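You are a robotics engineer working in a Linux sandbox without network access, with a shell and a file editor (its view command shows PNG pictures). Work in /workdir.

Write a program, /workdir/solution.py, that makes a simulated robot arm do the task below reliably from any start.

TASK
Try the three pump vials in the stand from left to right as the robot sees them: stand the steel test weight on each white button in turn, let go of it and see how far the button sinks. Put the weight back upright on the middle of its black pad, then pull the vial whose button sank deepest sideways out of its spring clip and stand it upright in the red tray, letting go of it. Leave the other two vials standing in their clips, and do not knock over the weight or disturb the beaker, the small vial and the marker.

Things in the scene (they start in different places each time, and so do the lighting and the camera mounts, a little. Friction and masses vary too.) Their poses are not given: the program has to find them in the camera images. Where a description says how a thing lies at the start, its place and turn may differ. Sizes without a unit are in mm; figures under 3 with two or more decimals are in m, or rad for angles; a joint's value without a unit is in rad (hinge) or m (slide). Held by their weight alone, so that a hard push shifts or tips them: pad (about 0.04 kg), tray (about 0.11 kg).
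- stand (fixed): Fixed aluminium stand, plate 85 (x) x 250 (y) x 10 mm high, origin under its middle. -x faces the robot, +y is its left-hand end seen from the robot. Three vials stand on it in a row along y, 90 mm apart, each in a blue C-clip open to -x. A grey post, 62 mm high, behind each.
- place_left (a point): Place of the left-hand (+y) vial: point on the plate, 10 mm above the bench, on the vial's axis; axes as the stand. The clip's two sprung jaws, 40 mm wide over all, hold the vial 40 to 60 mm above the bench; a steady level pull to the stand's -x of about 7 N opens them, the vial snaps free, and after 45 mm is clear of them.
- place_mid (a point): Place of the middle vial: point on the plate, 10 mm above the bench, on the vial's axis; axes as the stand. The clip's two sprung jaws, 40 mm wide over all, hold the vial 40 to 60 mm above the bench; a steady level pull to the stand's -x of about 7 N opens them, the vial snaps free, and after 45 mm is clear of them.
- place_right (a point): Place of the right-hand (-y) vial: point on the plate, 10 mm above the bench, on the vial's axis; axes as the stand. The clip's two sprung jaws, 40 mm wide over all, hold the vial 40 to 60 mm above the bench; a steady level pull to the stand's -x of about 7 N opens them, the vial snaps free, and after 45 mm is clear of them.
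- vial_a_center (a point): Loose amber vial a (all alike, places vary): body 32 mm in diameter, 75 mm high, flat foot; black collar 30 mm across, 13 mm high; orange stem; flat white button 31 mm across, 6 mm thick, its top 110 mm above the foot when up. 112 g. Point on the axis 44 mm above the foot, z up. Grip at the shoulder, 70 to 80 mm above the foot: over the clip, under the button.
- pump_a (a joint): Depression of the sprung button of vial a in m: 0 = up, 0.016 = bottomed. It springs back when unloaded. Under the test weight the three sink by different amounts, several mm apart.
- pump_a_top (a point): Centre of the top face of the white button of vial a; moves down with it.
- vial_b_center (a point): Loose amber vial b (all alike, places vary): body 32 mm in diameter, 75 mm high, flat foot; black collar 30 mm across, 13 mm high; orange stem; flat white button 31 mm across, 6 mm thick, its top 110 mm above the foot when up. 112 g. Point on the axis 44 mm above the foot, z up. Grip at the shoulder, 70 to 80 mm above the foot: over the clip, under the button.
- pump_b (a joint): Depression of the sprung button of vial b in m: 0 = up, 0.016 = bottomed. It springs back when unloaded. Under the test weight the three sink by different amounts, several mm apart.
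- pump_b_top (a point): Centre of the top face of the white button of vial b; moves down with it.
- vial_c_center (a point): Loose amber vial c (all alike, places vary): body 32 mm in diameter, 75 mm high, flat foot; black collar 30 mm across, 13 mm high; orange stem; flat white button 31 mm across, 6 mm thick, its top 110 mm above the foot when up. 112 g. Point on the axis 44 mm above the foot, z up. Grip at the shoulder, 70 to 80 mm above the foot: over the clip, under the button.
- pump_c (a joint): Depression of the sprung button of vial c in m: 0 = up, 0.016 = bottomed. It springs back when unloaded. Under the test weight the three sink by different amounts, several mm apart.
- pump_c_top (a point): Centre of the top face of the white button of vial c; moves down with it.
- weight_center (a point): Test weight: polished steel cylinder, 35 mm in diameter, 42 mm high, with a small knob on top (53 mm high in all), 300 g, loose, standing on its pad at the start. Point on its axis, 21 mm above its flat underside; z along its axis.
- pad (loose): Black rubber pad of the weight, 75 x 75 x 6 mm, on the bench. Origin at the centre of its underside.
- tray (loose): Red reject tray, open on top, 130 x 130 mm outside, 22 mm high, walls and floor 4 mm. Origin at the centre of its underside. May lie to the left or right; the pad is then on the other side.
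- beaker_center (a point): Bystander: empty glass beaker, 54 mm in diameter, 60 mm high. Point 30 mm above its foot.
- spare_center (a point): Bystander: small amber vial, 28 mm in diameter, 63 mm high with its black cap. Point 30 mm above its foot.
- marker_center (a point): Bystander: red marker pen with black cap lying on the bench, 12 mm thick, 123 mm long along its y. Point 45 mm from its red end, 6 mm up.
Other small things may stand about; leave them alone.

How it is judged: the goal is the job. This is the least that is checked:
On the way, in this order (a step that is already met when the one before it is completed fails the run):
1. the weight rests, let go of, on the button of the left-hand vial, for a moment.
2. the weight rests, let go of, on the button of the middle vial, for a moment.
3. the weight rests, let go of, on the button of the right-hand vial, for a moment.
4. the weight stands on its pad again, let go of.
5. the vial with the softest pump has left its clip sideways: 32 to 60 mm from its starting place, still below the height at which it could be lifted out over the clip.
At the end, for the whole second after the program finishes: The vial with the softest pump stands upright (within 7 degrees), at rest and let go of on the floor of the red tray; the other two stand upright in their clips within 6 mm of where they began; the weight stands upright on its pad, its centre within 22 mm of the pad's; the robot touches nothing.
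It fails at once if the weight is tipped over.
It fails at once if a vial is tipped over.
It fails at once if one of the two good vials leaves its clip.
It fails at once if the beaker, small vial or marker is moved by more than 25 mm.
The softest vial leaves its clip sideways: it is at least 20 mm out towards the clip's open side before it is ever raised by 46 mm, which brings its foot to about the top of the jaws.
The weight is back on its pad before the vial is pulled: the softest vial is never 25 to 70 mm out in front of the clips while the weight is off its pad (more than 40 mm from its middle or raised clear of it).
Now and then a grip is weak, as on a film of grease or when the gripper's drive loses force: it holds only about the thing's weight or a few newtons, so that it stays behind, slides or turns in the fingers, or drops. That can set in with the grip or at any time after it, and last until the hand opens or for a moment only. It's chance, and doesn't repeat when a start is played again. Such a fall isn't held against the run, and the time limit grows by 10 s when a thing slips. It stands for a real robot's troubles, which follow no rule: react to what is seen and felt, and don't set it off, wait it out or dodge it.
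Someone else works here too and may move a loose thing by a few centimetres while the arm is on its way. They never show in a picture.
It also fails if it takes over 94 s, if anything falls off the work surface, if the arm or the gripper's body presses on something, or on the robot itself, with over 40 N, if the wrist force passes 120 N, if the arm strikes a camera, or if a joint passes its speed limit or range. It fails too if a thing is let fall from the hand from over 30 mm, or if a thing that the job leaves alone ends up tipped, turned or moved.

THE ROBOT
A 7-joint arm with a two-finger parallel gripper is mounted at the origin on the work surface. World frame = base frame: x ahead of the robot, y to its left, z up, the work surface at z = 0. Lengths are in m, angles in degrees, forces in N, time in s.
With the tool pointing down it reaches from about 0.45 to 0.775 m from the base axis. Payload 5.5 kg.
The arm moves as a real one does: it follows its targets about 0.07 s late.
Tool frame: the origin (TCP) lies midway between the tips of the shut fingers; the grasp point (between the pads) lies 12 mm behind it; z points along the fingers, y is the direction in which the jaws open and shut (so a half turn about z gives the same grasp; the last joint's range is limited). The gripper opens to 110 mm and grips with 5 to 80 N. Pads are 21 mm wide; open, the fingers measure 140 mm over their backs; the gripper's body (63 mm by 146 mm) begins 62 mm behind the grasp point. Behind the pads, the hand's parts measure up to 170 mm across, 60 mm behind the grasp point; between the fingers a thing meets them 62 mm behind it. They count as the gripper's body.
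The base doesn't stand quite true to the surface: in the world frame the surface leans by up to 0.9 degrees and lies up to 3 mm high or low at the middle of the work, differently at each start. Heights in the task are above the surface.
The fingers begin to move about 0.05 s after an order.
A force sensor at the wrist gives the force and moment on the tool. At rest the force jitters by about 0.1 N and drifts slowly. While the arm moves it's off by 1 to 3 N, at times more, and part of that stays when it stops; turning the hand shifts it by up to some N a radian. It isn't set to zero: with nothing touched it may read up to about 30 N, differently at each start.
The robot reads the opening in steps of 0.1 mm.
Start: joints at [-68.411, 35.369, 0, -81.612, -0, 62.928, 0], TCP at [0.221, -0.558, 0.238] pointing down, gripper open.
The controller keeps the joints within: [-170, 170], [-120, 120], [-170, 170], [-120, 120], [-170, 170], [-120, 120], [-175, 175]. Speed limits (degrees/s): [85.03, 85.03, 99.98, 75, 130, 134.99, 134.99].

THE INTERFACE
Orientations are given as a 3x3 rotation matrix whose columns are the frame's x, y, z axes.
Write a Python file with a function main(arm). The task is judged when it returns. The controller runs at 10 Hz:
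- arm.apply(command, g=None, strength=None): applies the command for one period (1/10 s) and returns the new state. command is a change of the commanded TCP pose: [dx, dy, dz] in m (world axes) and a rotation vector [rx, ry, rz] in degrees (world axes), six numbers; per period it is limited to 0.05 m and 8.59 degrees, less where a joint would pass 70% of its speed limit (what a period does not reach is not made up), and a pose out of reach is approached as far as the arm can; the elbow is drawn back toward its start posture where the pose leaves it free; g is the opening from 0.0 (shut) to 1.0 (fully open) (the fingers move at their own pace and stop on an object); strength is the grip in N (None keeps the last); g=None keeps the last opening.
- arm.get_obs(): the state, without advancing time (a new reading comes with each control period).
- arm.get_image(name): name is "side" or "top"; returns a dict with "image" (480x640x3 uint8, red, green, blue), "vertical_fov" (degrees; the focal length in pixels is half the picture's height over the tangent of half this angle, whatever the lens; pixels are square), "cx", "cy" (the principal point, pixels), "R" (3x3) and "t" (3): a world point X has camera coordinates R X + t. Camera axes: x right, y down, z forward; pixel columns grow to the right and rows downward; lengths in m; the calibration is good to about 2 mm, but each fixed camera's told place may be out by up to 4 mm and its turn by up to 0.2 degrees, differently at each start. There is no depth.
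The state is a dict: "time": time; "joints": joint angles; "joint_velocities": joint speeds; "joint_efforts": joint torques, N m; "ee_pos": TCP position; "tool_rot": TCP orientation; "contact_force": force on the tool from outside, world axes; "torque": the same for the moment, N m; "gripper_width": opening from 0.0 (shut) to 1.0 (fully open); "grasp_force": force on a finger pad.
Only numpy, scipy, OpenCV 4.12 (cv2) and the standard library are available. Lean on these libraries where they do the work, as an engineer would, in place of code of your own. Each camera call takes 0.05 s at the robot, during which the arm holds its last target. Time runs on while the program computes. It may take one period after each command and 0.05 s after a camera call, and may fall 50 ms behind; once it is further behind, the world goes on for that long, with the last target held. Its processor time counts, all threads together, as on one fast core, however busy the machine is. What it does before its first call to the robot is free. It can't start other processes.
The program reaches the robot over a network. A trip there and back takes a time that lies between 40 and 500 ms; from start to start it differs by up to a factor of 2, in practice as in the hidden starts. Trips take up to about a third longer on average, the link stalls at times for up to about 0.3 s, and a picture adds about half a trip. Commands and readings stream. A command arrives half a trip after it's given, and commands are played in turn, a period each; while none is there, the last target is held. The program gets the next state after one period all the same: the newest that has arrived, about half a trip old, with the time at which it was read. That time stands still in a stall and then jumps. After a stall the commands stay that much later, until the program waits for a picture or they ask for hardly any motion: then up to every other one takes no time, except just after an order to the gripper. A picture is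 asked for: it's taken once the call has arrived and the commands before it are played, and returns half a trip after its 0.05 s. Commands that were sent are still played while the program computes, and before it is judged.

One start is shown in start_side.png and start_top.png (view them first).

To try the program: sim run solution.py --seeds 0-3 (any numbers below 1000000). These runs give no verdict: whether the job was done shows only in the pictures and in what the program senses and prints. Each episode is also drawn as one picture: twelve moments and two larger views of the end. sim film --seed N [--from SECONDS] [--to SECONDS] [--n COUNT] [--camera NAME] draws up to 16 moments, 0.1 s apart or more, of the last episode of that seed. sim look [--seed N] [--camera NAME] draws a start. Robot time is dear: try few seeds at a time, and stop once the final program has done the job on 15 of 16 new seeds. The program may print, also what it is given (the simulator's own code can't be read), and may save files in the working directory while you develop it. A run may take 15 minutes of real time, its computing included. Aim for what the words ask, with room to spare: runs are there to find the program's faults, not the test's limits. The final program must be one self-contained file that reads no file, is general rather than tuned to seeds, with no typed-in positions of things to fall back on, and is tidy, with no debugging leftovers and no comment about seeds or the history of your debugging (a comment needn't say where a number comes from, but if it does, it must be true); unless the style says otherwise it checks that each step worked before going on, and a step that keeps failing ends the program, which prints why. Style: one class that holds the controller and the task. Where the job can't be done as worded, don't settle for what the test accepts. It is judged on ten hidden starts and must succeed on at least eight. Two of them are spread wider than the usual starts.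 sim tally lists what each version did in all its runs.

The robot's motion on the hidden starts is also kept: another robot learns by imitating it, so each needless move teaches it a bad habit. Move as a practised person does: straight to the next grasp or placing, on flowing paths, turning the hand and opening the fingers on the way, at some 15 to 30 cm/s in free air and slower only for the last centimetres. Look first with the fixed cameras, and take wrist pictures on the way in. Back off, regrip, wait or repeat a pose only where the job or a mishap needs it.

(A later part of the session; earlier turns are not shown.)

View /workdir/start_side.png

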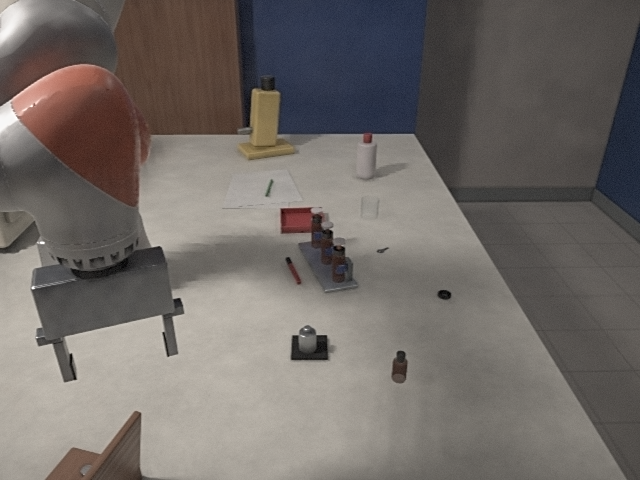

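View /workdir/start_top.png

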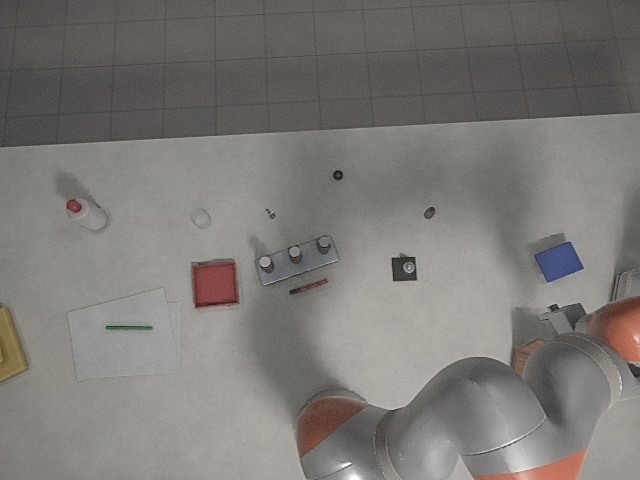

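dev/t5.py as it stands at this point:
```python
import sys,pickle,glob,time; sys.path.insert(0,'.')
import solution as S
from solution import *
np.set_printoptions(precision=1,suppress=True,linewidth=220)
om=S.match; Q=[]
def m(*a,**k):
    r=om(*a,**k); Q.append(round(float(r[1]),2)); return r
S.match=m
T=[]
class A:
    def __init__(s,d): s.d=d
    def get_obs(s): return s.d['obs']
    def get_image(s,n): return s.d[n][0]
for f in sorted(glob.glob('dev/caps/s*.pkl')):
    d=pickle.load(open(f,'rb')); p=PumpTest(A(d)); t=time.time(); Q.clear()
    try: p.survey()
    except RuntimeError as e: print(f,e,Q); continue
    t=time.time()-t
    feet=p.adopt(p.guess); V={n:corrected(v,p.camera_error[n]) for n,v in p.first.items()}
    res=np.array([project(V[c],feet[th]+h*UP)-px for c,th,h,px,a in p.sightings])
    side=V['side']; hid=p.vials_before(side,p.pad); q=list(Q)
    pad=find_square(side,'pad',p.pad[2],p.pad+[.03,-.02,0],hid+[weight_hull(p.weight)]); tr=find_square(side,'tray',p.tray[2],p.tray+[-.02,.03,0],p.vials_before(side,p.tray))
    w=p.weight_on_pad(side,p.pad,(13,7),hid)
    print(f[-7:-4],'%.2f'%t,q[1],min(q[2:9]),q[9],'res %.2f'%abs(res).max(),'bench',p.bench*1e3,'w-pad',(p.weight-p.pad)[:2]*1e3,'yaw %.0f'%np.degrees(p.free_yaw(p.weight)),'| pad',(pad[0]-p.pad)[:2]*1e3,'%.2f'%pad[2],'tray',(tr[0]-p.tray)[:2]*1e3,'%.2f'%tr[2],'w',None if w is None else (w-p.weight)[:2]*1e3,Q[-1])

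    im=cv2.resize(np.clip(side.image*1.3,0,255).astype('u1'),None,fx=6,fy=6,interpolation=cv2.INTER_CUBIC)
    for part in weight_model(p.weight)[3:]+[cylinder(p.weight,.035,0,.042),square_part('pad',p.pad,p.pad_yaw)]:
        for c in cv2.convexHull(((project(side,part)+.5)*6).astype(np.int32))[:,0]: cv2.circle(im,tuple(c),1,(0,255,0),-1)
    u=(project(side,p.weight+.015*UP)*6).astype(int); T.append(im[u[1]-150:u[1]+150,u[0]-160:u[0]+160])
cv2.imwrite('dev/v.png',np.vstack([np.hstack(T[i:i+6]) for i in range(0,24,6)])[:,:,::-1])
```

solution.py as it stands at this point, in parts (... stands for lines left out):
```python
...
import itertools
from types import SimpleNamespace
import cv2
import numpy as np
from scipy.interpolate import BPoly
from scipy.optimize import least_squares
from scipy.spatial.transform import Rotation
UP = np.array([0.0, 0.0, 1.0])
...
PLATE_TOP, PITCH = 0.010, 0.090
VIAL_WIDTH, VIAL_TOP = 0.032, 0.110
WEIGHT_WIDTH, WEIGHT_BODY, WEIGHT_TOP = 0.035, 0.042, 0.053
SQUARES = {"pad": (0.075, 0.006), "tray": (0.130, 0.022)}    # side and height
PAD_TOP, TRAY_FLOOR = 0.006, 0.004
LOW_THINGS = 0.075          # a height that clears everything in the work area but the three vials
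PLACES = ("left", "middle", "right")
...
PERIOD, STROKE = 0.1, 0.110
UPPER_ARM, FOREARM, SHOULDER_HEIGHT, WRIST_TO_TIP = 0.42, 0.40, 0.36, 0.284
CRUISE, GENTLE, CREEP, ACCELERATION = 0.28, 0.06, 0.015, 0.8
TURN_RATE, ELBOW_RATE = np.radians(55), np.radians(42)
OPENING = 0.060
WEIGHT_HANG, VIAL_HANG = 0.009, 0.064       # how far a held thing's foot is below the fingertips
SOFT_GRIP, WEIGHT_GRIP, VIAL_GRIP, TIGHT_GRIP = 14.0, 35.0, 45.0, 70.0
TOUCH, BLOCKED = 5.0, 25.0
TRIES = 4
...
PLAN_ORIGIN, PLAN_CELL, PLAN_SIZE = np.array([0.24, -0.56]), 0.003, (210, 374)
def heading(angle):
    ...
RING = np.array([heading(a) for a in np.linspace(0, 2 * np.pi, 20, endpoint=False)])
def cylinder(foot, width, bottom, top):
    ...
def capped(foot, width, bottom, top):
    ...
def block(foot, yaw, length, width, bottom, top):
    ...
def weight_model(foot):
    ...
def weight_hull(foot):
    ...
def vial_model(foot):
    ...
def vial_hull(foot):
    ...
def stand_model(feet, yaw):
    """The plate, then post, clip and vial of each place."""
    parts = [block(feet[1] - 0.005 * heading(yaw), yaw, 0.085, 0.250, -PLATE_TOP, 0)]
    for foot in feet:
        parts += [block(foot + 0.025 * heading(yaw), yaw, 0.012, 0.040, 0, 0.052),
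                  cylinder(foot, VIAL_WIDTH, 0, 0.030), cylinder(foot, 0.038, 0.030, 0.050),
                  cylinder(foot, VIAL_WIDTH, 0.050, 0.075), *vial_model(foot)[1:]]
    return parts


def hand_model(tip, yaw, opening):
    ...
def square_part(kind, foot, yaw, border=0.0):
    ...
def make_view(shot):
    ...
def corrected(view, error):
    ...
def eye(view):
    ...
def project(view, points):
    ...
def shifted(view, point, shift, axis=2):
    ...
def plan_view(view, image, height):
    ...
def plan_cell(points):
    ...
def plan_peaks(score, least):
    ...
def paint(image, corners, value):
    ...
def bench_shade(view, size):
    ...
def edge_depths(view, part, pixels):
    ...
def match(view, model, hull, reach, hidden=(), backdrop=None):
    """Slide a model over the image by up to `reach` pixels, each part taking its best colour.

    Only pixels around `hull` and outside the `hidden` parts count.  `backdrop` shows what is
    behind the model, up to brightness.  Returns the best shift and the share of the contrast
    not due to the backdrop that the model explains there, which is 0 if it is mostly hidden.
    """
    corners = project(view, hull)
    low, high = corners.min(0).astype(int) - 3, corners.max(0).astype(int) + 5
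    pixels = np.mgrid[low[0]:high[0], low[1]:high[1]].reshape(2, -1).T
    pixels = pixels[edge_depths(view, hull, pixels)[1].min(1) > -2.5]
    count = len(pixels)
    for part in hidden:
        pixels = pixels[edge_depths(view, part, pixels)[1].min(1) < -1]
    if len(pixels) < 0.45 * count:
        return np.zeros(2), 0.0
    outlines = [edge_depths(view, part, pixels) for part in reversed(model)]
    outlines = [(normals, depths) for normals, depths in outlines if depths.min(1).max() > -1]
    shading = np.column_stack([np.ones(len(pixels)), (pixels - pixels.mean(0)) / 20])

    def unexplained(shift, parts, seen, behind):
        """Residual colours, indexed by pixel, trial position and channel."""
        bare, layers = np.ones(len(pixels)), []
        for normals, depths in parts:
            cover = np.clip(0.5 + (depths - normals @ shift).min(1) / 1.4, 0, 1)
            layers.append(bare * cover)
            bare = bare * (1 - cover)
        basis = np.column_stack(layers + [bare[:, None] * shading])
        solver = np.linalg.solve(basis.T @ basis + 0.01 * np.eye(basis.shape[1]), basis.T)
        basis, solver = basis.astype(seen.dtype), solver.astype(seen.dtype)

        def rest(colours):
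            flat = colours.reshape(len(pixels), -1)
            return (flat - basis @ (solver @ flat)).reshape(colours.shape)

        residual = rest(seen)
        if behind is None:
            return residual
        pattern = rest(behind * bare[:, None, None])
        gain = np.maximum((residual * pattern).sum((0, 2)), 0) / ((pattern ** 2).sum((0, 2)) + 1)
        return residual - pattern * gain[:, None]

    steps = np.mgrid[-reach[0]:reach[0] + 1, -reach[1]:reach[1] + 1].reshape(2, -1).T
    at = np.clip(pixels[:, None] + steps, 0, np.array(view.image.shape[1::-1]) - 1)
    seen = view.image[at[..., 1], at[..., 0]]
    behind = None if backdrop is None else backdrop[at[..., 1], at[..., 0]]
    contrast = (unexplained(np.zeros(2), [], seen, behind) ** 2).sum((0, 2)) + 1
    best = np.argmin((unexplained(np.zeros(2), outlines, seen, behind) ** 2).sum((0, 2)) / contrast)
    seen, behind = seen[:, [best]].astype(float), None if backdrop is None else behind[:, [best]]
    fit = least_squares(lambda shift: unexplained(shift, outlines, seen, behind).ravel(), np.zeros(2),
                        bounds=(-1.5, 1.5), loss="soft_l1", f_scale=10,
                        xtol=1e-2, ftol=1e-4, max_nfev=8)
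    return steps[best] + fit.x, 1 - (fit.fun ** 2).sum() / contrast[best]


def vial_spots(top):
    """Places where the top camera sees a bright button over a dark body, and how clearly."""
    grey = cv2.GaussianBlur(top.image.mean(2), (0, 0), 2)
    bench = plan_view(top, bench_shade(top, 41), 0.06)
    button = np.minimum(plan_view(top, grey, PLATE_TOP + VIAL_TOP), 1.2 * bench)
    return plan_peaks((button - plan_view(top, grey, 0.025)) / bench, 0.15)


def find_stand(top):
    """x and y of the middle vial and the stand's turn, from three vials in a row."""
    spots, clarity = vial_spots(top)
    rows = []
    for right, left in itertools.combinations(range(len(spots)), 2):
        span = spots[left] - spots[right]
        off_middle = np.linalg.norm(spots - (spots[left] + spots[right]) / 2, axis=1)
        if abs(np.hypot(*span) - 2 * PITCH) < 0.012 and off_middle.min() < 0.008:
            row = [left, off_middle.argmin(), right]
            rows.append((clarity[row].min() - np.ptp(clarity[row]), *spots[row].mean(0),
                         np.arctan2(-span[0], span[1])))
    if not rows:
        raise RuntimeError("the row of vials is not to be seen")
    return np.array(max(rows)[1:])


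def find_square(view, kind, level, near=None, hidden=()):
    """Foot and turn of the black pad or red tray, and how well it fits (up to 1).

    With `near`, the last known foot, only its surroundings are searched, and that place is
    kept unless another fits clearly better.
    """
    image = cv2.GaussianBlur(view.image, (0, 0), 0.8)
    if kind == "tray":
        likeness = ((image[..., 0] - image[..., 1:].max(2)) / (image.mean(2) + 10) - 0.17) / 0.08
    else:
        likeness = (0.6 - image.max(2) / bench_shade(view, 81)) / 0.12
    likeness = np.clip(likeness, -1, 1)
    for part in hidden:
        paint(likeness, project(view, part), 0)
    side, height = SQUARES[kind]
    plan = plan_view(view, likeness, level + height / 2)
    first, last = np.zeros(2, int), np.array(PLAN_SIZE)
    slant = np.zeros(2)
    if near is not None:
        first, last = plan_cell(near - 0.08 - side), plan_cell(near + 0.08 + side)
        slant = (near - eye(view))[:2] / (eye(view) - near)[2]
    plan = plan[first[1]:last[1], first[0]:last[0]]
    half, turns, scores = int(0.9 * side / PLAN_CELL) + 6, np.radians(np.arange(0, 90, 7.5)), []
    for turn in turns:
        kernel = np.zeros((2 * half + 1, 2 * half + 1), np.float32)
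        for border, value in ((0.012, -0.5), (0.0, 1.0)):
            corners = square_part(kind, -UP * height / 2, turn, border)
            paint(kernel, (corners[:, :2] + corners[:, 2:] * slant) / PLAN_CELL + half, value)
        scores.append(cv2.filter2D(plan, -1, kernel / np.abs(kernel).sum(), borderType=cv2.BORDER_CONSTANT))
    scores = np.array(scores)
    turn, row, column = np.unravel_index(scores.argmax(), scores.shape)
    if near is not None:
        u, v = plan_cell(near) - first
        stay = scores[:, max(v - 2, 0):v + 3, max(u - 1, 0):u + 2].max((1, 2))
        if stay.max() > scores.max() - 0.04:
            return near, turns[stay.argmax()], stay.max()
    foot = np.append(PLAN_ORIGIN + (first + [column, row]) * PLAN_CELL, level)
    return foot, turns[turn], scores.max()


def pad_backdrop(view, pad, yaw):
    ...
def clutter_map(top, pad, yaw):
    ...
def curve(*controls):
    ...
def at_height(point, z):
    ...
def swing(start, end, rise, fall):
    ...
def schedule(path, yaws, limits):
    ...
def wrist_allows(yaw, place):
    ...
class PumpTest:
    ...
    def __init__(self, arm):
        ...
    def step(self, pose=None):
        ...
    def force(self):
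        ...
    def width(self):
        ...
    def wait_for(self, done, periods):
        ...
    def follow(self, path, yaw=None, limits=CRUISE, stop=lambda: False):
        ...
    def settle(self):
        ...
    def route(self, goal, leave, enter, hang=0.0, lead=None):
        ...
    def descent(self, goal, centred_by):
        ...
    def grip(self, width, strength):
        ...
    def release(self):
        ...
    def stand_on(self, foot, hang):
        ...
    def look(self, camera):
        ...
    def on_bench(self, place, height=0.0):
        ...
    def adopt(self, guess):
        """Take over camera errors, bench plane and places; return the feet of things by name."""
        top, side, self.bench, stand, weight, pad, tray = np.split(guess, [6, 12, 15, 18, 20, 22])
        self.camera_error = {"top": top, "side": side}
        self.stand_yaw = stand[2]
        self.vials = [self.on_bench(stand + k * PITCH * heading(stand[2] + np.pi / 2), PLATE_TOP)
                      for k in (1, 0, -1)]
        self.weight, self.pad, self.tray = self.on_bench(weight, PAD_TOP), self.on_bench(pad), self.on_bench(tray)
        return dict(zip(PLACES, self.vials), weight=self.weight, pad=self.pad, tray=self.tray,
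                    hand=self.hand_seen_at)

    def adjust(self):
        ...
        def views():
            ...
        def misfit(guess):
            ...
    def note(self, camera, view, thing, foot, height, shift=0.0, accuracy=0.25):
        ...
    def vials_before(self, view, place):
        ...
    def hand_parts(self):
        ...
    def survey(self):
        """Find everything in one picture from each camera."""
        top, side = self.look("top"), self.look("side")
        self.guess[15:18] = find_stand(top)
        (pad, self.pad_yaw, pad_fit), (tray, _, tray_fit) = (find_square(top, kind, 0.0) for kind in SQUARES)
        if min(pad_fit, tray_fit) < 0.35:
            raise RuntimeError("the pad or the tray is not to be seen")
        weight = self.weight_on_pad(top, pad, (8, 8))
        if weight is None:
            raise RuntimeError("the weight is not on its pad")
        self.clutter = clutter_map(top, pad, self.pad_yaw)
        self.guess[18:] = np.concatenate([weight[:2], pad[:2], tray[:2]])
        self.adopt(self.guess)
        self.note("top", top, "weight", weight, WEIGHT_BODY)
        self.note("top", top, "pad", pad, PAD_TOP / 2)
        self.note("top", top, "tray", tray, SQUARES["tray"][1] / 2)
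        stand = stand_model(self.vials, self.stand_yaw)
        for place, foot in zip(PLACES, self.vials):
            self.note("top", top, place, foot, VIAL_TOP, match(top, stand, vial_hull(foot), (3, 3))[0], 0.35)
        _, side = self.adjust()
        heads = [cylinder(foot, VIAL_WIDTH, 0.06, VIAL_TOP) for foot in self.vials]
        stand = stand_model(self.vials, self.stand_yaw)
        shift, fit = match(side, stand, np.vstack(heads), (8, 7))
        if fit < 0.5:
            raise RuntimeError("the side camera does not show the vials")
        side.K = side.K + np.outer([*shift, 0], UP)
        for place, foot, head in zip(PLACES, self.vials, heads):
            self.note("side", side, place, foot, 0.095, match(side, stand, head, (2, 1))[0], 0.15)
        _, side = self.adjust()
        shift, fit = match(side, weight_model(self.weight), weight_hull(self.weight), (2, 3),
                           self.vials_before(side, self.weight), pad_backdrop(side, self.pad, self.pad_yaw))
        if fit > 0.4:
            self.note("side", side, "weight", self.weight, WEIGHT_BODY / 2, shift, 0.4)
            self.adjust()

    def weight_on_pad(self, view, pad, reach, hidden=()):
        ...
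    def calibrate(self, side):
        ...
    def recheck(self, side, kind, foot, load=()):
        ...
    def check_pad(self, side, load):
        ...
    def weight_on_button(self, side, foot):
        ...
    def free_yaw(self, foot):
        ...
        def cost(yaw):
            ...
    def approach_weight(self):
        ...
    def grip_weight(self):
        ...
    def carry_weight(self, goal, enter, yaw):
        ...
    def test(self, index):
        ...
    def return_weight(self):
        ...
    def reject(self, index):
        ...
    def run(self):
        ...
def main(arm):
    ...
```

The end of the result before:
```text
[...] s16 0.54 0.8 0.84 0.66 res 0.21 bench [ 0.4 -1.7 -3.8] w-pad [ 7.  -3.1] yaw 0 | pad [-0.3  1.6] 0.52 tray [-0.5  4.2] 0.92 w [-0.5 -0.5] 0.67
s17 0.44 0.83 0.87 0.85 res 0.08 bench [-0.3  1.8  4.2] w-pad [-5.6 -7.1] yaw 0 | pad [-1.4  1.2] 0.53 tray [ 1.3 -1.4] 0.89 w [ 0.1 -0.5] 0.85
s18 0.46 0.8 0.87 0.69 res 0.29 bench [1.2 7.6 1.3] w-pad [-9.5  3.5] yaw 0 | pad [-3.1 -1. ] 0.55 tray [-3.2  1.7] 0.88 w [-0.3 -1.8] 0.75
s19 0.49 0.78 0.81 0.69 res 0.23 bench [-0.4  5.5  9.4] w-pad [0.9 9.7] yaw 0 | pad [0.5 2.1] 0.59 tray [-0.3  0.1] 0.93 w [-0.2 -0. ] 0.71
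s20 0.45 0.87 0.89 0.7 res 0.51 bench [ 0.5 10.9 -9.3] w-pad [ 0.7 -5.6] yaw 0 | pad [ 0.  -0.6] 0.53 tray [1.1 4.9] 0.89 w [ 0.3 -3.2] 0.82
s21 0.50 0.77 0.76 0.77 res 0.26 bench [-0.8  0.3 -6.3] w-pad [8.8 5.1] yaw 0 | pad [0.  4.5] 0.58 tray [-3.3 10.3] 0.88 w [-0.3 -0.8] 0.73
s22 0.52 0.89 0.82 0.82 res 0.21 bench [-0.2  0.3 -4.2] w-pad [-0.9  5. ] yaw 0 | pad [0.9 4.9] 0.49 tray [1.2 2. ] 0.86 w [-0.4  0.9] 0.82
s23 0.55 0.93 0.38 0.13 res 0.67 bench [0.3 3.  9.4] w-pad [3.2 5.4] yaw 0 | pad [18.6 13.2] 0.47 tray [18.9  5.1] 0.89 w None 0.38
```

```bash
cd /workdir; cat > dev/t7.py <<'E'
import sys,pickle,glob,time; sys.path.insert(0,'.')
from solution import *
T=[]
for s in (23,7,3):
    d=pickle.load(open('dev/caps/s%02d.pkl'%s,'rb')); top=make_view(d['top'][0]); x,y,a=find_stand(top)
    feet=[np.array([x,y,.01])+k*PITCH*heading(a+np.pi/2) for k in(1,0,-1)]; st=stand_model(feet,a)
    im=cv2.resize(np.clip(top.image*1.1,0,255).astype('u1'),None,fx=9,fy=9,interpolation=cv2.INTER_NEAREST)
    im0=im.copy()
    for ft in feet:
        sh,q=match(top,st,vial_hull(ft),(3,3)); print(sh,q)
        for part in [vial_model(ft)[0],vial_model(ft)[-1],st[0]]:
            cv2.polylines(im,[cv2.convexHull(((project(top,part)+sh+.5)*9).astype(np.int32))],True,(0,255,0))
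    u=(project(top,feet[1])*9).astype(int); T.append(np.hstack([i[u[1]-280:u[1]+240,u[0]-450:u[0]+450] for i in(im0,im)]))
cv2.imwrite('dev/v.png',np.vstack(T)[:,:,::-1])
E
python3 dev/t7.py
```

View /workdir/dev/v.png

```text
[1.15045334 0.75525801] 0.4964246368471811
[1.12007123 0.98513274] 0.5112202014417089
[1.75500542 0.99512931] 0.49602771013679514
[-2.50003855  1.55794754] 0.6185294987234057
[-1.6349554   0.38176987] 0.6987842614558368
[-0.77378935 -0.57413288] 0.7557227978418242
[-1.62137576 -1.27763019] 0.6584605639414302
[-1.51298322 -0.69932598] 0.7727464594429835
[-1.55057275 -0.8334871 ] 0.835981746946164
```

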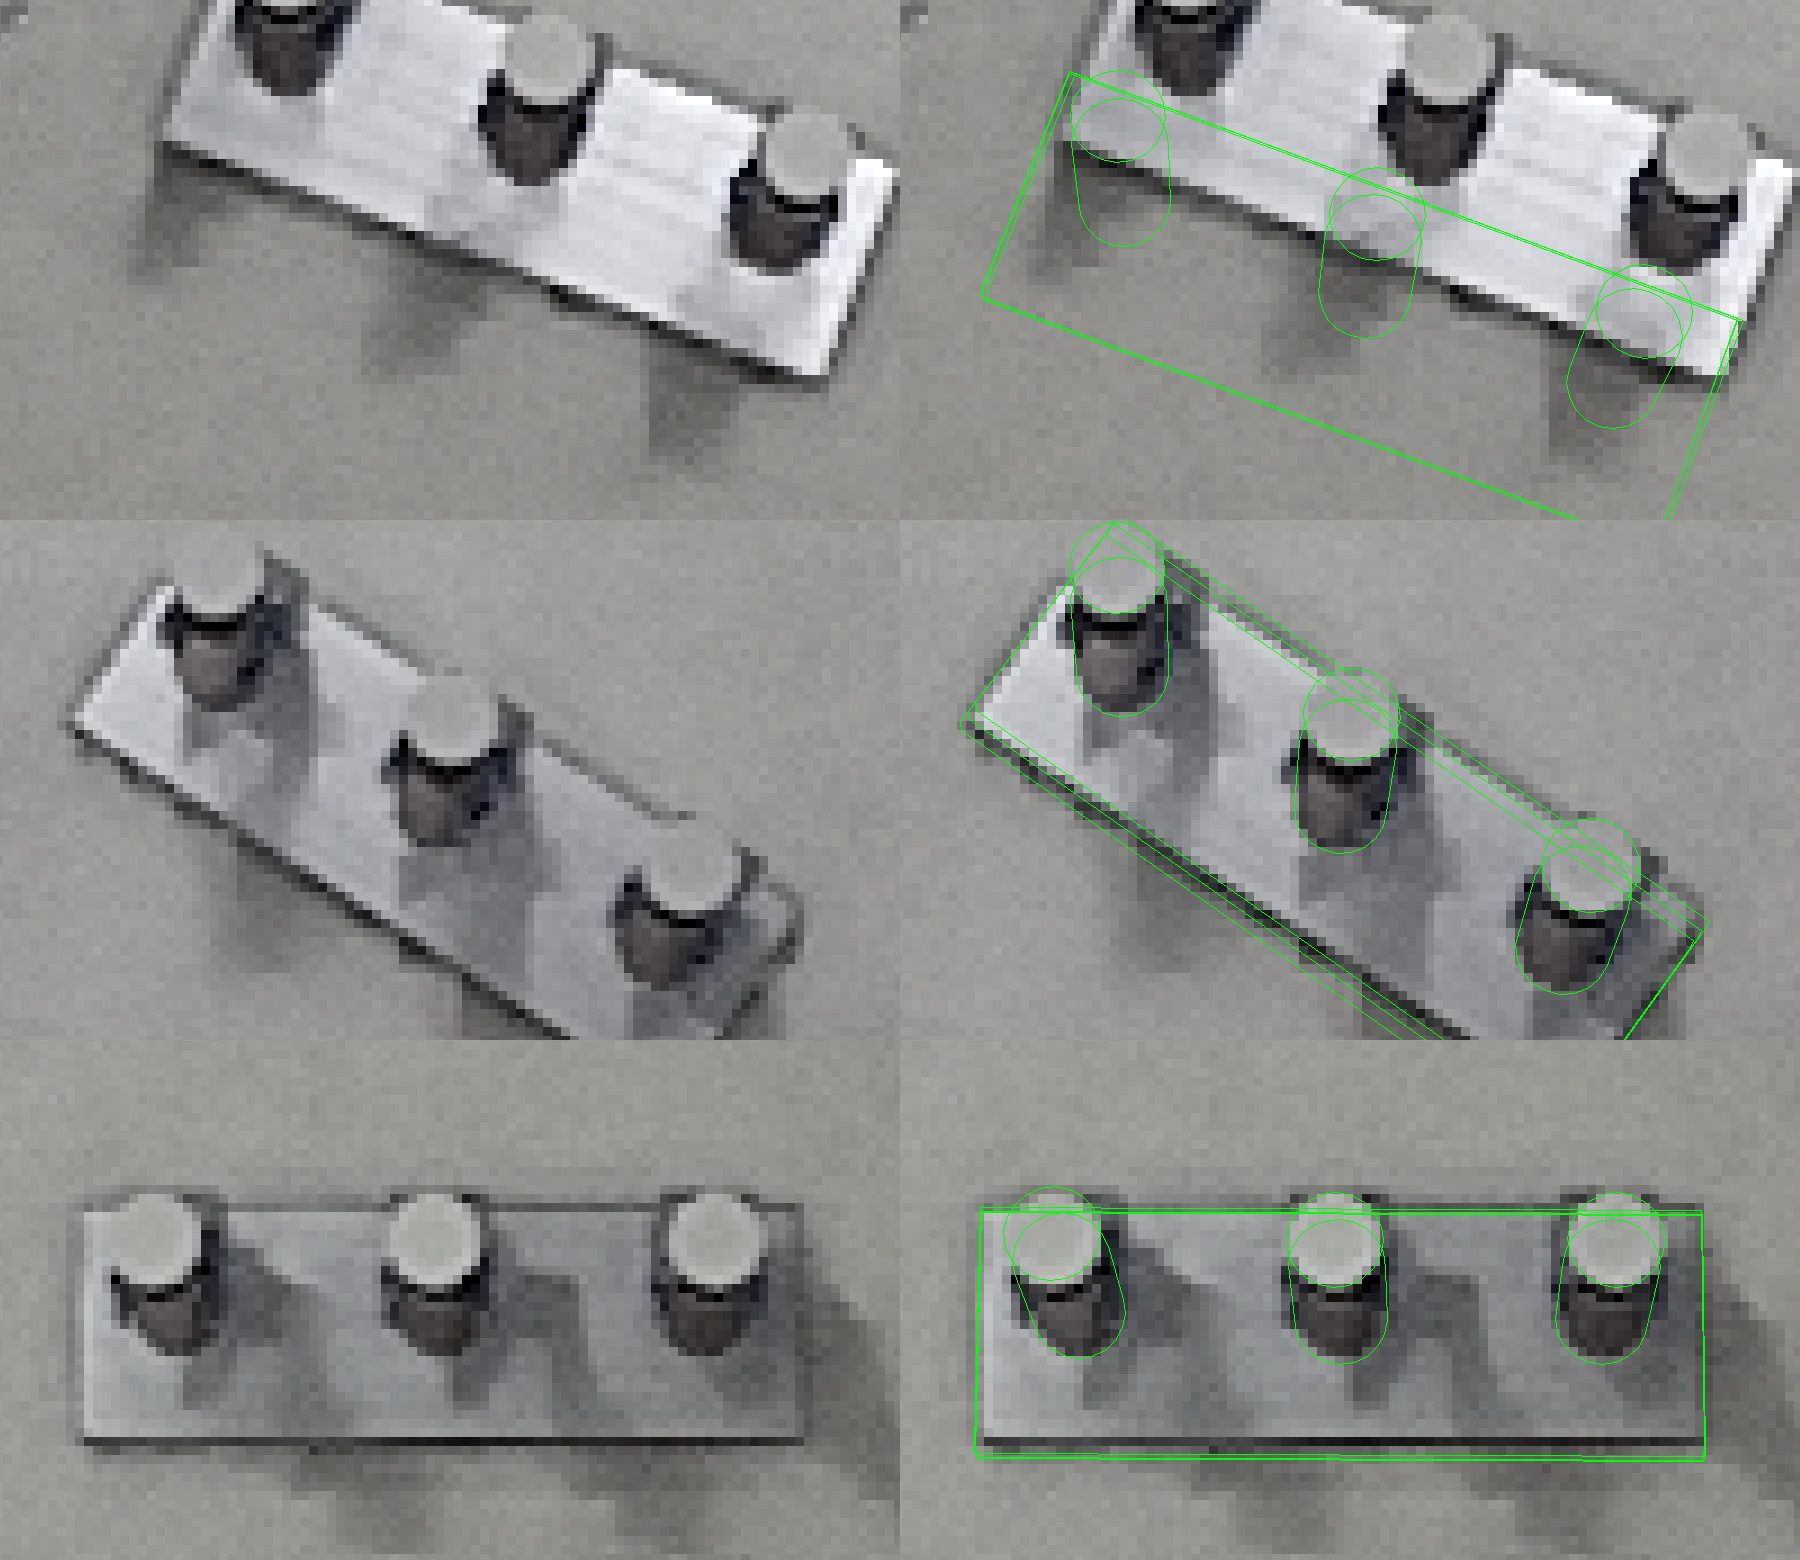

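```bash
cd /workdir; python3 - <<'E'
s=open('solution.py').read()
s=s.replace("1.2 * bench)","bench)").replace("feet[1] - 0.005 * heading(yaw)","feet[1] - 0.002 * heading(yaw)")
a=s.index("def find_stand"); b=s.index("def find_square")
s=s[:a]+'''def row_feet(x, y, yaw):
    return [np.array([x, y, PLATE_TOP]) + k * PITCH * heading(yaw + np.pi / 2) for k in (1, 0, -1)]


def find_stand(top):
    """x and y of the middle vial and the stand's turn, from three vials in a row."""
    spots, clarity = vial_spots(top)
    rows = []
    for right, left in itertools.combinations(range(len(spots)), 2):
        span = spots[left] - spots[right]
        off_middle = np.linalg.norm(spots - (spots[left] + spots[right]) / 2, axis=1)
        if abs(np.hypot(*span) - 2 * PITCH) < 0.014 and off_middle.min() < 0.009:
            row = [left, off_middle.argmin(), right]
            rows.append((clarity[row].min(), *spots[row].mean(0), np.arctan2(-span[0], span[1])))
    if not rows:
        raise RuntimeError("the row of vials is not to be seen")

    def merit(row):
        feet = row_feet(*row[1:])
        return row[0] + match(top, stand_model(feet, row[3]), vial_hull(feet[1]), (3, 3))[1]

    return np.array(max(sorted(rows)[-3:], key=merit)[1:])


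'''+s[b:]
s=s.replace('''        self.vials = [self.on_bench(stand + k * PITCH * heading(stand[2] + np.pi / 2), PLATE_TOP)
                      for k in (1, 0, -1)]
''','''        self.vials = [self.on_bench(foot, PLATE_TOP) for foot in row_feet(*stand)]
''')
s=s.replace('''    best = np.argmin((unexplained(np.zeros(2), outlines, seen, behind) ** 2).sum((0, 2)) / contrast)
''','''    starts = np.array([[0, 0], [0, 0.5]])
    costs = np.array([(unexplained(start, outlines, seen, behind) ** 2).sum((0, 2)) for start in starts])
    half, best = np.unravel_index(np.argmin(costs / contrast), costs.shape)
''')
s=s.replace('''lambda shift: unexplained(shift, outlines, seen, behind).ravel(), np.zeros(2),
''','''lambda shift: unexplained(starts[half] + shift, outlines, seen, behind).ravel(), np.zeros(2),
''').replace("return steps[best] + fit.x,","return steps[best] + starts[half] + fit.x,")
open('solution.py','w').write(s)
t=open('dev/t5.py').read()
t=t.replace("q[1],min(q[2:9]),q[9]","q[:-10],q[-9],min(q[-8:-1]),q[-1]")
open('dev/t5.py','w').write(t)
E
OMP_NUM_THREADS=1 python3 dev/t5.py
cat > dev/wrap.py <<'E'

import pickle as _pk
class _Rec:
    def __init__(s,arm): s.arm=arm; s.ev=[]
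    def get_obs(s):
        o=s.arm.get_obs(); s.ev.append(('obs',o)); return o
    def get_image(s,n):
        i=s.arm.get_image(n); s.ev.append(('img',n,i)); return i
    def apply(s,c,g=None,strength=None):
        o=s.arm.apply(c,g,strength); s.ev.append(('cmd',np.array(c),g,strength,o)); return o
_main=main
_match=match
def main(arm):
    r=_Rec(arm)
    try: _main(r)
    finally:
        n='%08d'%int(abs([e for e in r.ev if e[0]=='img'][0][2]['t'][0])*1e8)
        print('REC',n)
        _pk.dump(r.ev,open('/workdir/dev/ex/%s.pkl'%n,'wb'))
E
cat > dev/go.sh <<'E'
cd /workdir; cat solution.py dev/wrap.py > dev/run.py; sim run dev/run.py --seeds $1 | tee dev/last.log
python3 - <<'P'
import re,os
t=open('/workdir/dev/last.log').read()
for s,n in re.findall(r'seed (\d+): .*?REC (\d+)',t,re.S): os.rename(f'/workdir/dev/ex/{n}.pkl',f'/workdir/dev/ex/r{s}.pkl')
P
E
```

```text
s00 0.71 [0.27, 0.87] 0.68 0.83 0.59 res 0.18 bench [ 0.   0.7 10.1] w-pad [14.5  5.7] yaw 0 | pad [1.  2.4] 0.66 tray [-0.6  5.1] 0.90 w [-0.  -0.5] 0.6
s01 0.64 [0.86] 0.79 0.86 0.82 res 0.29 bench [-1.8 -0.6 -1.8] w-pad [ 1.3 -3.4] yaw 0 | pad [-0.5  2.2] 0.56 tray [-0.7  9.7] 0.91 w [-0.1 -0.5] 0.8
s02 0.53 [0.86] 0.84 0.82 0.73 res 0.27 bench [-0.  -1.6  3.2] w-pad [0.  5.3] yaw 0 | pad [2.5 2.9] 0.56 tray [-0.5 -0.2] 0.88 w [0.3 1.3] 0.72
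s03 0.53 [0.43, 0.19, 0.77] 0.86 0.66 0.48 res 0.19 bench [-0.7  2.9 -1.8] w-pad [1.2 6.5] yaw 0 | pad [-0.3 -0.5] 0.64 tray [2.6 1.8] 0.86 w [ 0.1 -0.5] 0.52
s04 0.49 [0.88] 0.87 0.87 0.67 res 0.24 bench [ 0.3 -0.8 -2.8] w-pad [-2.9 11.7] yaw 0 | pad [-1.   1.6] 0.58 tray [-3.8  4.7] 0.90 w [ 0.4 -0.7] 0.66
dev/caps/s05.pkl the row of vials is not to be seen []
s06 0.47 [0.9] 0.76 0.87 0.79 res 0.28 bench [ 0.3 -4.2  0.3] w-pad [-10.4   5.3] yaw 0 | pad [2.  4.2] 0.56 tray [-0.3  0.9] 0.90 w [0.7 1.7] 0.77
s07 0.59 [0.18, 0.75, 0.72] 0.75 0.09 0.6 res 2.14 bench [ 3.  10.2 20.5] w-pad [6.8 0.3] yaw -30 | pad [-1.5  5.8] 0.56 tray [-0.3 -4.2] 0.86 w [-1.   0.5] 0.6
s08 0.61 [0.85] 0.89 0.83 0.87 res 0.28 bench [-1.  -5.1 -1.2] w-pad [ 0.  -4.1] yaw 0 | pad [0.9 0.6] 0.47 tray [1.2 3.7] 0.90 w [-0.   1.8] 0.85
s09 0.52 [0.92] 0.81 0.78 0.72 res 0.20 bench [-0.  -0.8 -2.7] w-pad [4.  0.1] yaw 0 | pad [-1.8 -1.5] 0.56 tray [1.2 2.1] 0.57 w [0.1 0.4] 0.71
s10 0.56 [0.27, 0.9] 0.85 0.89 0.75 res 0.23 bench [ 0.4 -7.7  4.2] w-pad [-1.3  1.5] yaw 0 | pad [-2.7  8.4] 0.41 tray [-0.5  1.9] 0.78 w [-0.6  1.5] 0.88
s11 0.59 [0.87] 0.9 0.82 0.55 res 0.33 bench [-0.2 -0.1 -3. ] w-pad [-0.7  8.8] yaw 0 | pad [-0.8  0.9] 0.53 tray [-3.4  3.1] 0.77 w [ 0.1 -1.1] 0.62
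s12 0.53 [0.85] 0.91 0.84 0.54 res 0.26 bench [ 0.2  9.  -5.7] w-pad [ 5.2 10.2] yaw 0 | pad [2.8 3.3] 0.62 tray [-3.   0.2] 0.89 w [ 0.4 -0.4] 0.64
s13 0.47 [0.85] 0.85 0.74 0.0 res 0.15 bench [0.1 0.2 1.5] w-pad [-4.7 11. ] yaw 0 | pad [-3.6 -0.1] 0.21 tray [-1.  -0.2] 0.91 w None 0.0
s14 0.53 [0.66] 0.91 0.66 0.77 res 0.32 bench [-0.7  2.7 -6.2] w-pad [-9.8  5.2] yaw 0 | pad [-0.   3.6] 0.58 tray [3.7 3.8] 0.92 w [ 0.1 -1.3] 0.81
s15 0.50 [0.8] 0.87 0.79 0.81 res 0.54 bench [-1.2 -8.4  5.1] w-pad [ 5.  -6.2] yaw 0 | pad [0.3 1.7] 0.52 tray [ 0.1 -1.3] 0.91 w [0.3 3.3] 0.79
s16 0.62 [0.4, 0.84] 0.8 0.83 0.65 res 0.20 bench [ 0.4 -1.9 -4. ] w-pad [ 7.  -3.1] yaw 0 | pad [-0.3  1.6] 0.51 tray [-0.4  4.2] 0.92 w [-0.5 -0.6] 0.67
s17 0.57 [0.89] 0.83 0.87 0.85 res 0.08 bench [-0.4  1.7  4.2] w-pad [-5.6 -7.1] yaw 0 | pad [-1.3  1.1] 0.53 tray [ 1.3 -1.4] 0.89 w [ 0.2 -0.5] 0.85
s18 0.51 [0.85, 0.61, 0.89] 0.8 0.86 0.69 res 0.31 bench [1.2 7.7 1.4] w-pad [-9.5  3.5] yaw 0 | pad [-3.2 -1. ] 0.55 tray [-0.3  1.8] 0.88 w [-0.3 -1.8] 0.75
s19 0.56 [0.83] 0.77 0.79 0.69 res 0.27 bench [-0.4  5.7  9.6] w-pad [0.9 9.8] yaw 0 | pad [0.5 2.1] 0.59 tray [-0.3  0.2] 0.93 w [-0.2 -0. ] 0.71
s20 0.58 [0.53, 0.91] 0.87 0.89 0.7 res 0.52 bench [ 0.5 11.2 -9. ] w-pad [ 0.7 -5.6] yaw 0 | pad [-0.  -0.5] 0.53 tray [1. 5.] 0.89 w [ 0.2 -3.3] 0.82
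s21 0.60 [0.8] 0.77 0.74 0.76 res 0.27 bench [-0.8  0.5 -6.2] w-pad [8.8 5.1] yaw 0 | pad [0.  4.5] 0.58 tray [-3.3 10.3] 0.88 w [-0.2 -0.9] 0.73
s22 0.64 [0.29, 0.83] 0.89 0.83 0.82 res 0.21 bench [-0.2  0.3 -4.2] w-pad [-0.9  5. ] yaw 0 | pad [0.9 5. ] 0.49 tray [1.1 2.1] 0.86 w [-0.4  0.9] 0.82
s23 0.52 [0.56, 0.86] 0.93 0.84 0.53 res 0.29 bench [ 0.5 -1.5 -4.6] w-pad [2.9 5.2] yaw 0 | pad [3.3 1.1] 0.55 tray [-0.  -1.4] 0.89 w [-0.2 -0.7] 0.61
Traceback (most recent call last):
  File "/workdir/dev/t5.py", line 30, in <module>
    cv2.imwrite('dev/v.png',np.vstack([np.hstack(T[i:i+6]) for i in range(0,24,6)])[:,:,::-1])
                            ~~~~~~~~~^^^^^^^^^^^^^^^^^^^^^^^^^^^^^^^^^^^^^^^^^^^^^^
ValueError: all the input array dimensions except for the concatenation axis must match exactly, but along dimension 1, the array at index 0 has size 1920 and the array at index 3 has size 1600
```

```bash
cd /workdir; python3 - <<'E'
s=open('solution.py').read()
a=s.index("def vial_spots"); b=s.index("def find_square")
s=s[:a]+'''def vial_likeness(top, side):
    """Plan view of where the cameras see a slim dark body under a bright button."""
    above, beside = (cv2.GaussianBlur(view.image.mean(2), (0, 0), 1.8) / bench_shade(view, size)
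                     for view, size in ((top, 41), (side, 81)))
    above = np.minimum(above, 1.1)
    button, body = plan_view(top, above, PLATE_TOP + VIAL_TOP), plan_view(top, above, 0.03)
    flank = int(0.03 / PLAN_CELL)
    flanks = (np.roll(body, flank, axis=0) + np.roll(body, -flank, axis=0)) / 2
    return (button + flanks) / 2 - body + 0.5 * np.clip(1 - plan_view(side, beside, 0.085), 0, 0.4)


def row_feet(x, y, yaw):
    return [np.array([x, y, PLATE_TOP]) + k * PITCH * heading(yaw + np.pi / 2) for k in (1, 0, -1)]


def find_stand(top, side):
    """x and y of the middle vial and the stand's turn, from three vials in a row."""
    likeness, rows = vial_likeness(top, side), []
    for yaw in np.radians(np.arange(-70, 71, 2)):
        u, v = PITCH / PLAN_CELL * heading(yaw + np.pi / 2)[:2]
        left, right = (cv2.warpAffine(likeness, np.array([[1, 0, k * u], [0, 1, k * v]]), PLAN_SIZE)
                       for k in (-1, 1))
        score = np.minimum(np.minimum(left, right), likeness) + (left + right + likeness) / 3
        _, best, _, cell = cv2.minMaxLoc(score)
        rows.append((best / 2, *(PLAN_ORIGIN + np.array(cell) * PLAN_CELL), yaw))
    if max(rows)[0] < 0.3:
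        raise RuntimeError("the row of vials is not to be seen")
    return np.array(max(rows)[1:])


'''+s[b:]
s=s.replace("find_stand(top)","find_stand(top, side)").replace("vial_hull(foot), (3, 3))[0], 0.35","vial_hull(foot), (4, 4))[0], 0.35")
open('solution.py','w').write(s)
t=open('dev/t5.py').read()
t=t.replace("q[:-10],","(p.guess[15:18]-find_stand(*p.first.values()))*[1e3,1e3,57],'%.2f'%vial_likeness(*p.first.values())[tuple(plan_cell(np.array(row_feet(*find_stand(*p.first.values())))).T[::-1])].min(),")
open('dev/t5.py','w').write(t)
E
OMP_NUM_THREADS=1 python3 dev/t5.py
```

```text
s00 0.77 [ 3.9 -3.3  1.3] 0.65 0.68 0.83 0.59 res 0.18 bench [ 0.   0.7 10.1] w-pad [14.5  5.7] yaw 0 | pad [1.  2.4] 0.66 tray [-0.7  5.1] 0.90 w [-0.  -0.5] 0.6
s01 0.73 [ 8.2 -3.5  1. ] 0.69 0.79 0.87 0.82 res 0.31 bench [-1.8 -0.6 -1.9] w-pad [ 1.3 -3.4] yaw 0 | pad [-0.5  2.2] 0.56 tray [-0.7  9.8] 0.91 w [-0.1 -0.5] 0.8
s02 0.73 [1.9 2.7 0.7] 0.75 0.84 0.82 0.73 res 0.27 bench [-0.  -1.6  3.2] w-pad [0.  5.3] yaw 0 | pad [2.5 2.9] 0.56 tray [-0.5 -0.2] 0.88 w [0.3 1.2] 0.72
s03 0.71 [3.7 2.3 0.9] 0.72 0.86 0.72 0.48 res 0.20 bench [-0.8  3.1 -2. ] w-pad [1.1 6.5] yaw 0 | pad [-0.2 -0.4] 0.64 tray [2.5 1.7] 0.86 w [ 0.  -0.6] 0.52
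s04 0.68 [-0.6  4.4  2.5] 0.67 0.87 0.86 0.67 res 0.23 bench [ 0.3 -0.8 -2.9] w-pad [-2.9 11.7] yaw 0 | pad [-1.   1.6] 0.58 tray [-3.9  4.7] 0.90 w [ 0.4 -0.8] 0.67
s05 0.67 [ 5.5 -3.1  3.4] 0.67 0.73 0.84 0.77 res 0.26 bench [-0.3  0.4  8.8] w-pad [-4.2 11.2] yaw 0 | pad [-0.4  3.8] 0.61 tray [-1.1  1.3] 0.90 w [-0.3  1.3] 0.77
s06 0.66 [8.7 2.7 0.4] 0.63 0.76 0.87 0.79 res 0.27 bench [ 0.3 -4.2  0.3] w-pad [-10.4   5.3] yaw 0 | pad [2.  4.2] 0.56 tray [-0.4  0.9] 0.90 w [0.7 1.6] 0.77
s07 0.70 [-2.2  7.3  2.6] 0.76 0.75 0.62 0.62 res 0.27 bench [0.3 4.8 9.1] w-pad [ 7.7 -0.1] yaw 0 | pad [0.6 3.7] 0.57 tray [1.6 3.6] 0.88 w [-0.  -0.5] 0.62
s08 0.61 [-0.  -6.6 -0.7] 0.71 0.89 0.84 0.87 res 0.28 bench [-0.9 -5.  -1.3] w-pad [ 0.  -4.1] yaw 0 | pad [0.8 0.7] 0.47 tray [1.1 3.8] 0.90 w [-0.1  1.8] 0.85
s09 0.56 [ 3.7  3.2 -0.1] 0.70 0.81 0.76 0.72 res 0.19 bench [-0.  -0.8 -2.6] w-pad [4.  0.1] yaw 0 | pad [-1.8 -1.4] 0.56 tray [1.2 2.1] 0.57 w [0.1 0.4] 0.71
s10 0.56 [7.4 1.2 0.5] 0.66 0.85 0.89 0.75 res 0.23 bench [ 0.4 -7.7  4.2] w-pad [-1.3  1.5] yaw 0 | pad [-2.7  8.4] 0.41 tray [-0.6  1.9] 0.78 w [-0.6  1.5] 0.88
s11 0.59 [ 2.   1.6 -0.4] 0.68 0.9 0.82 0.55 res 0.34 bench [-0.2 -0.1 -3. ] w-pad [-0.7  8.8] yaw 0 | pad [-0.8  1. ] 0.53 tray [-3.4  3.2] 0.77 w [ 0.1 -1.1] 0.62
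s12 0.68 [ 1.8  3.5 -0.4] 0.72 0.91 0.83 0.54 res 0.26 bench [ 0.2  9.  -5.7] w-pad [ 5.2 10.2] yaw 0 | pad [2.8 3.3] 0.62 tray [-3.   0.2] 0.89 w [ 0.4 -0.4] 0.64
s13 0.66 [5.2 0.8 1.4] 0.61 0.85 0.74 0.0 res 0.15 bench [0.1 0.2 1.6] w-pad [-4.7 11. ] yaw 0 | pad [-3.6 -0.1] 0.21 tray [-1.  -0.2] 0.91 w None 0.0
s14 0.64 [-1.2 -2.9 -3.2] 0.82 0.91 0.67 0.77 res 0.32 bench [-0.7  2.7 -6.2] w-pad [-9.8  5.2] yaw 0 | pad [-0.   3.6] 0.58 tray [3.7 3.8] 0.92 w [ 0.1 -1.3] 0.81
s15 0.55 [-1.8 -7.  -0.4] 0.63 0.87 0.8 0.81 res 0.53 bench [-1.2 -8.4  4.9] w-pad [ 5.  -6.2] yaw 0 | pad [0.2 1.7] 0.52 tray [-0.1 -1.2] 0.91 w [0.3 3.3] 0.78
s16 0.65 [6.6 0.1 0.2] 0.78 0.8 0.84 0.66 res 0.21 bench [ 0.4 -2.  -4. ] w-pad [ 7.  -3.1] yaw 0 | pad [-0.3  1.6] 0.52 tray [-0.4  4.1] 0.92 w [-0.5 -0.5] 0.67
s17 0.55 [ 7.9 -4.   0.1] 0.59 0.83 0.87 0.85 res 0.09 bench [-0.3  1.7  4.2] w-pad [-5.6 -7.1] yaw 0 | pad [-1.4  1.2] 0.53 tray [ 1.3 -1.3] 0.89 w [ 0.1 -0.5] 0.85
s18 0.53 [-1.6 -3.4 -0.2] 0.66 0.8 0.86 0.69 res 0.30 bench [1.2 7.5 1.4] w-pad [-9.5  3.5] yaw 0 | pad [-0.2  2. ] 0.55 tray [-0.3  1.8] 0.88 w [-0.3 -1.8] 0.75
s19 0.54 [ 3.1 -2.9  0.5] 0.70 0.77 0.82 0.69 res 0.21 bench [-0.4  5.7  9.6] w-pad [0.9 9.8] yaw 0 | pad [0.5 2.1] 0.59 tray [-0.2  0.1] 0.93 w [-0.2 -0. ] 0.71
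s20 0.50 [2.3 1.  0.1] 0.75 0.87 0.89 0.69 res 0.52 bench [ 0.5 10.9 -9.3] w-pad [ 0.7 -5.6] yaw 0 | pad [-0.1 -0.6] 0.53 tray [0.9 4.9] 0.89 w [ 0.2 -3.2] 0.82
s21 0.57 [-2.   3.3 -0.1] 0.67 0.77 0.74 0.77 res 0.27 bench [-0.8  0.5 -6.3] w-pad [8.8 5.1] yaw 0 | pad [0.1 4.5] 0.58 tray [-3.3 10.3] 0.88 w [-0.3 -0.9] 0.73
s22 0.56 [ 2.1  2.4 -1. ] 0.81 0.89 0.82 0.82 res 0.21 bench [-0.2  0.3 -4.3] w-pad [-0.9  5. ] yaw 0 | pad [0.9 4.9] 0.49 tray [1.2 2. ] 0.86 w [-0.4  0.9] 0.82
s23 0.56 [-0.2  0.3  0.7] 0.89 0.93 0.83 0.53 res 0.29 bench [ 0.5 -1.5 -4.6] w-pad [2.9 5.2] yaw 0 | pad [3.3 1.2] 0.56 tray [-0.  -1.3] 0.89 w [-0.2 -0.7] 0.61
```

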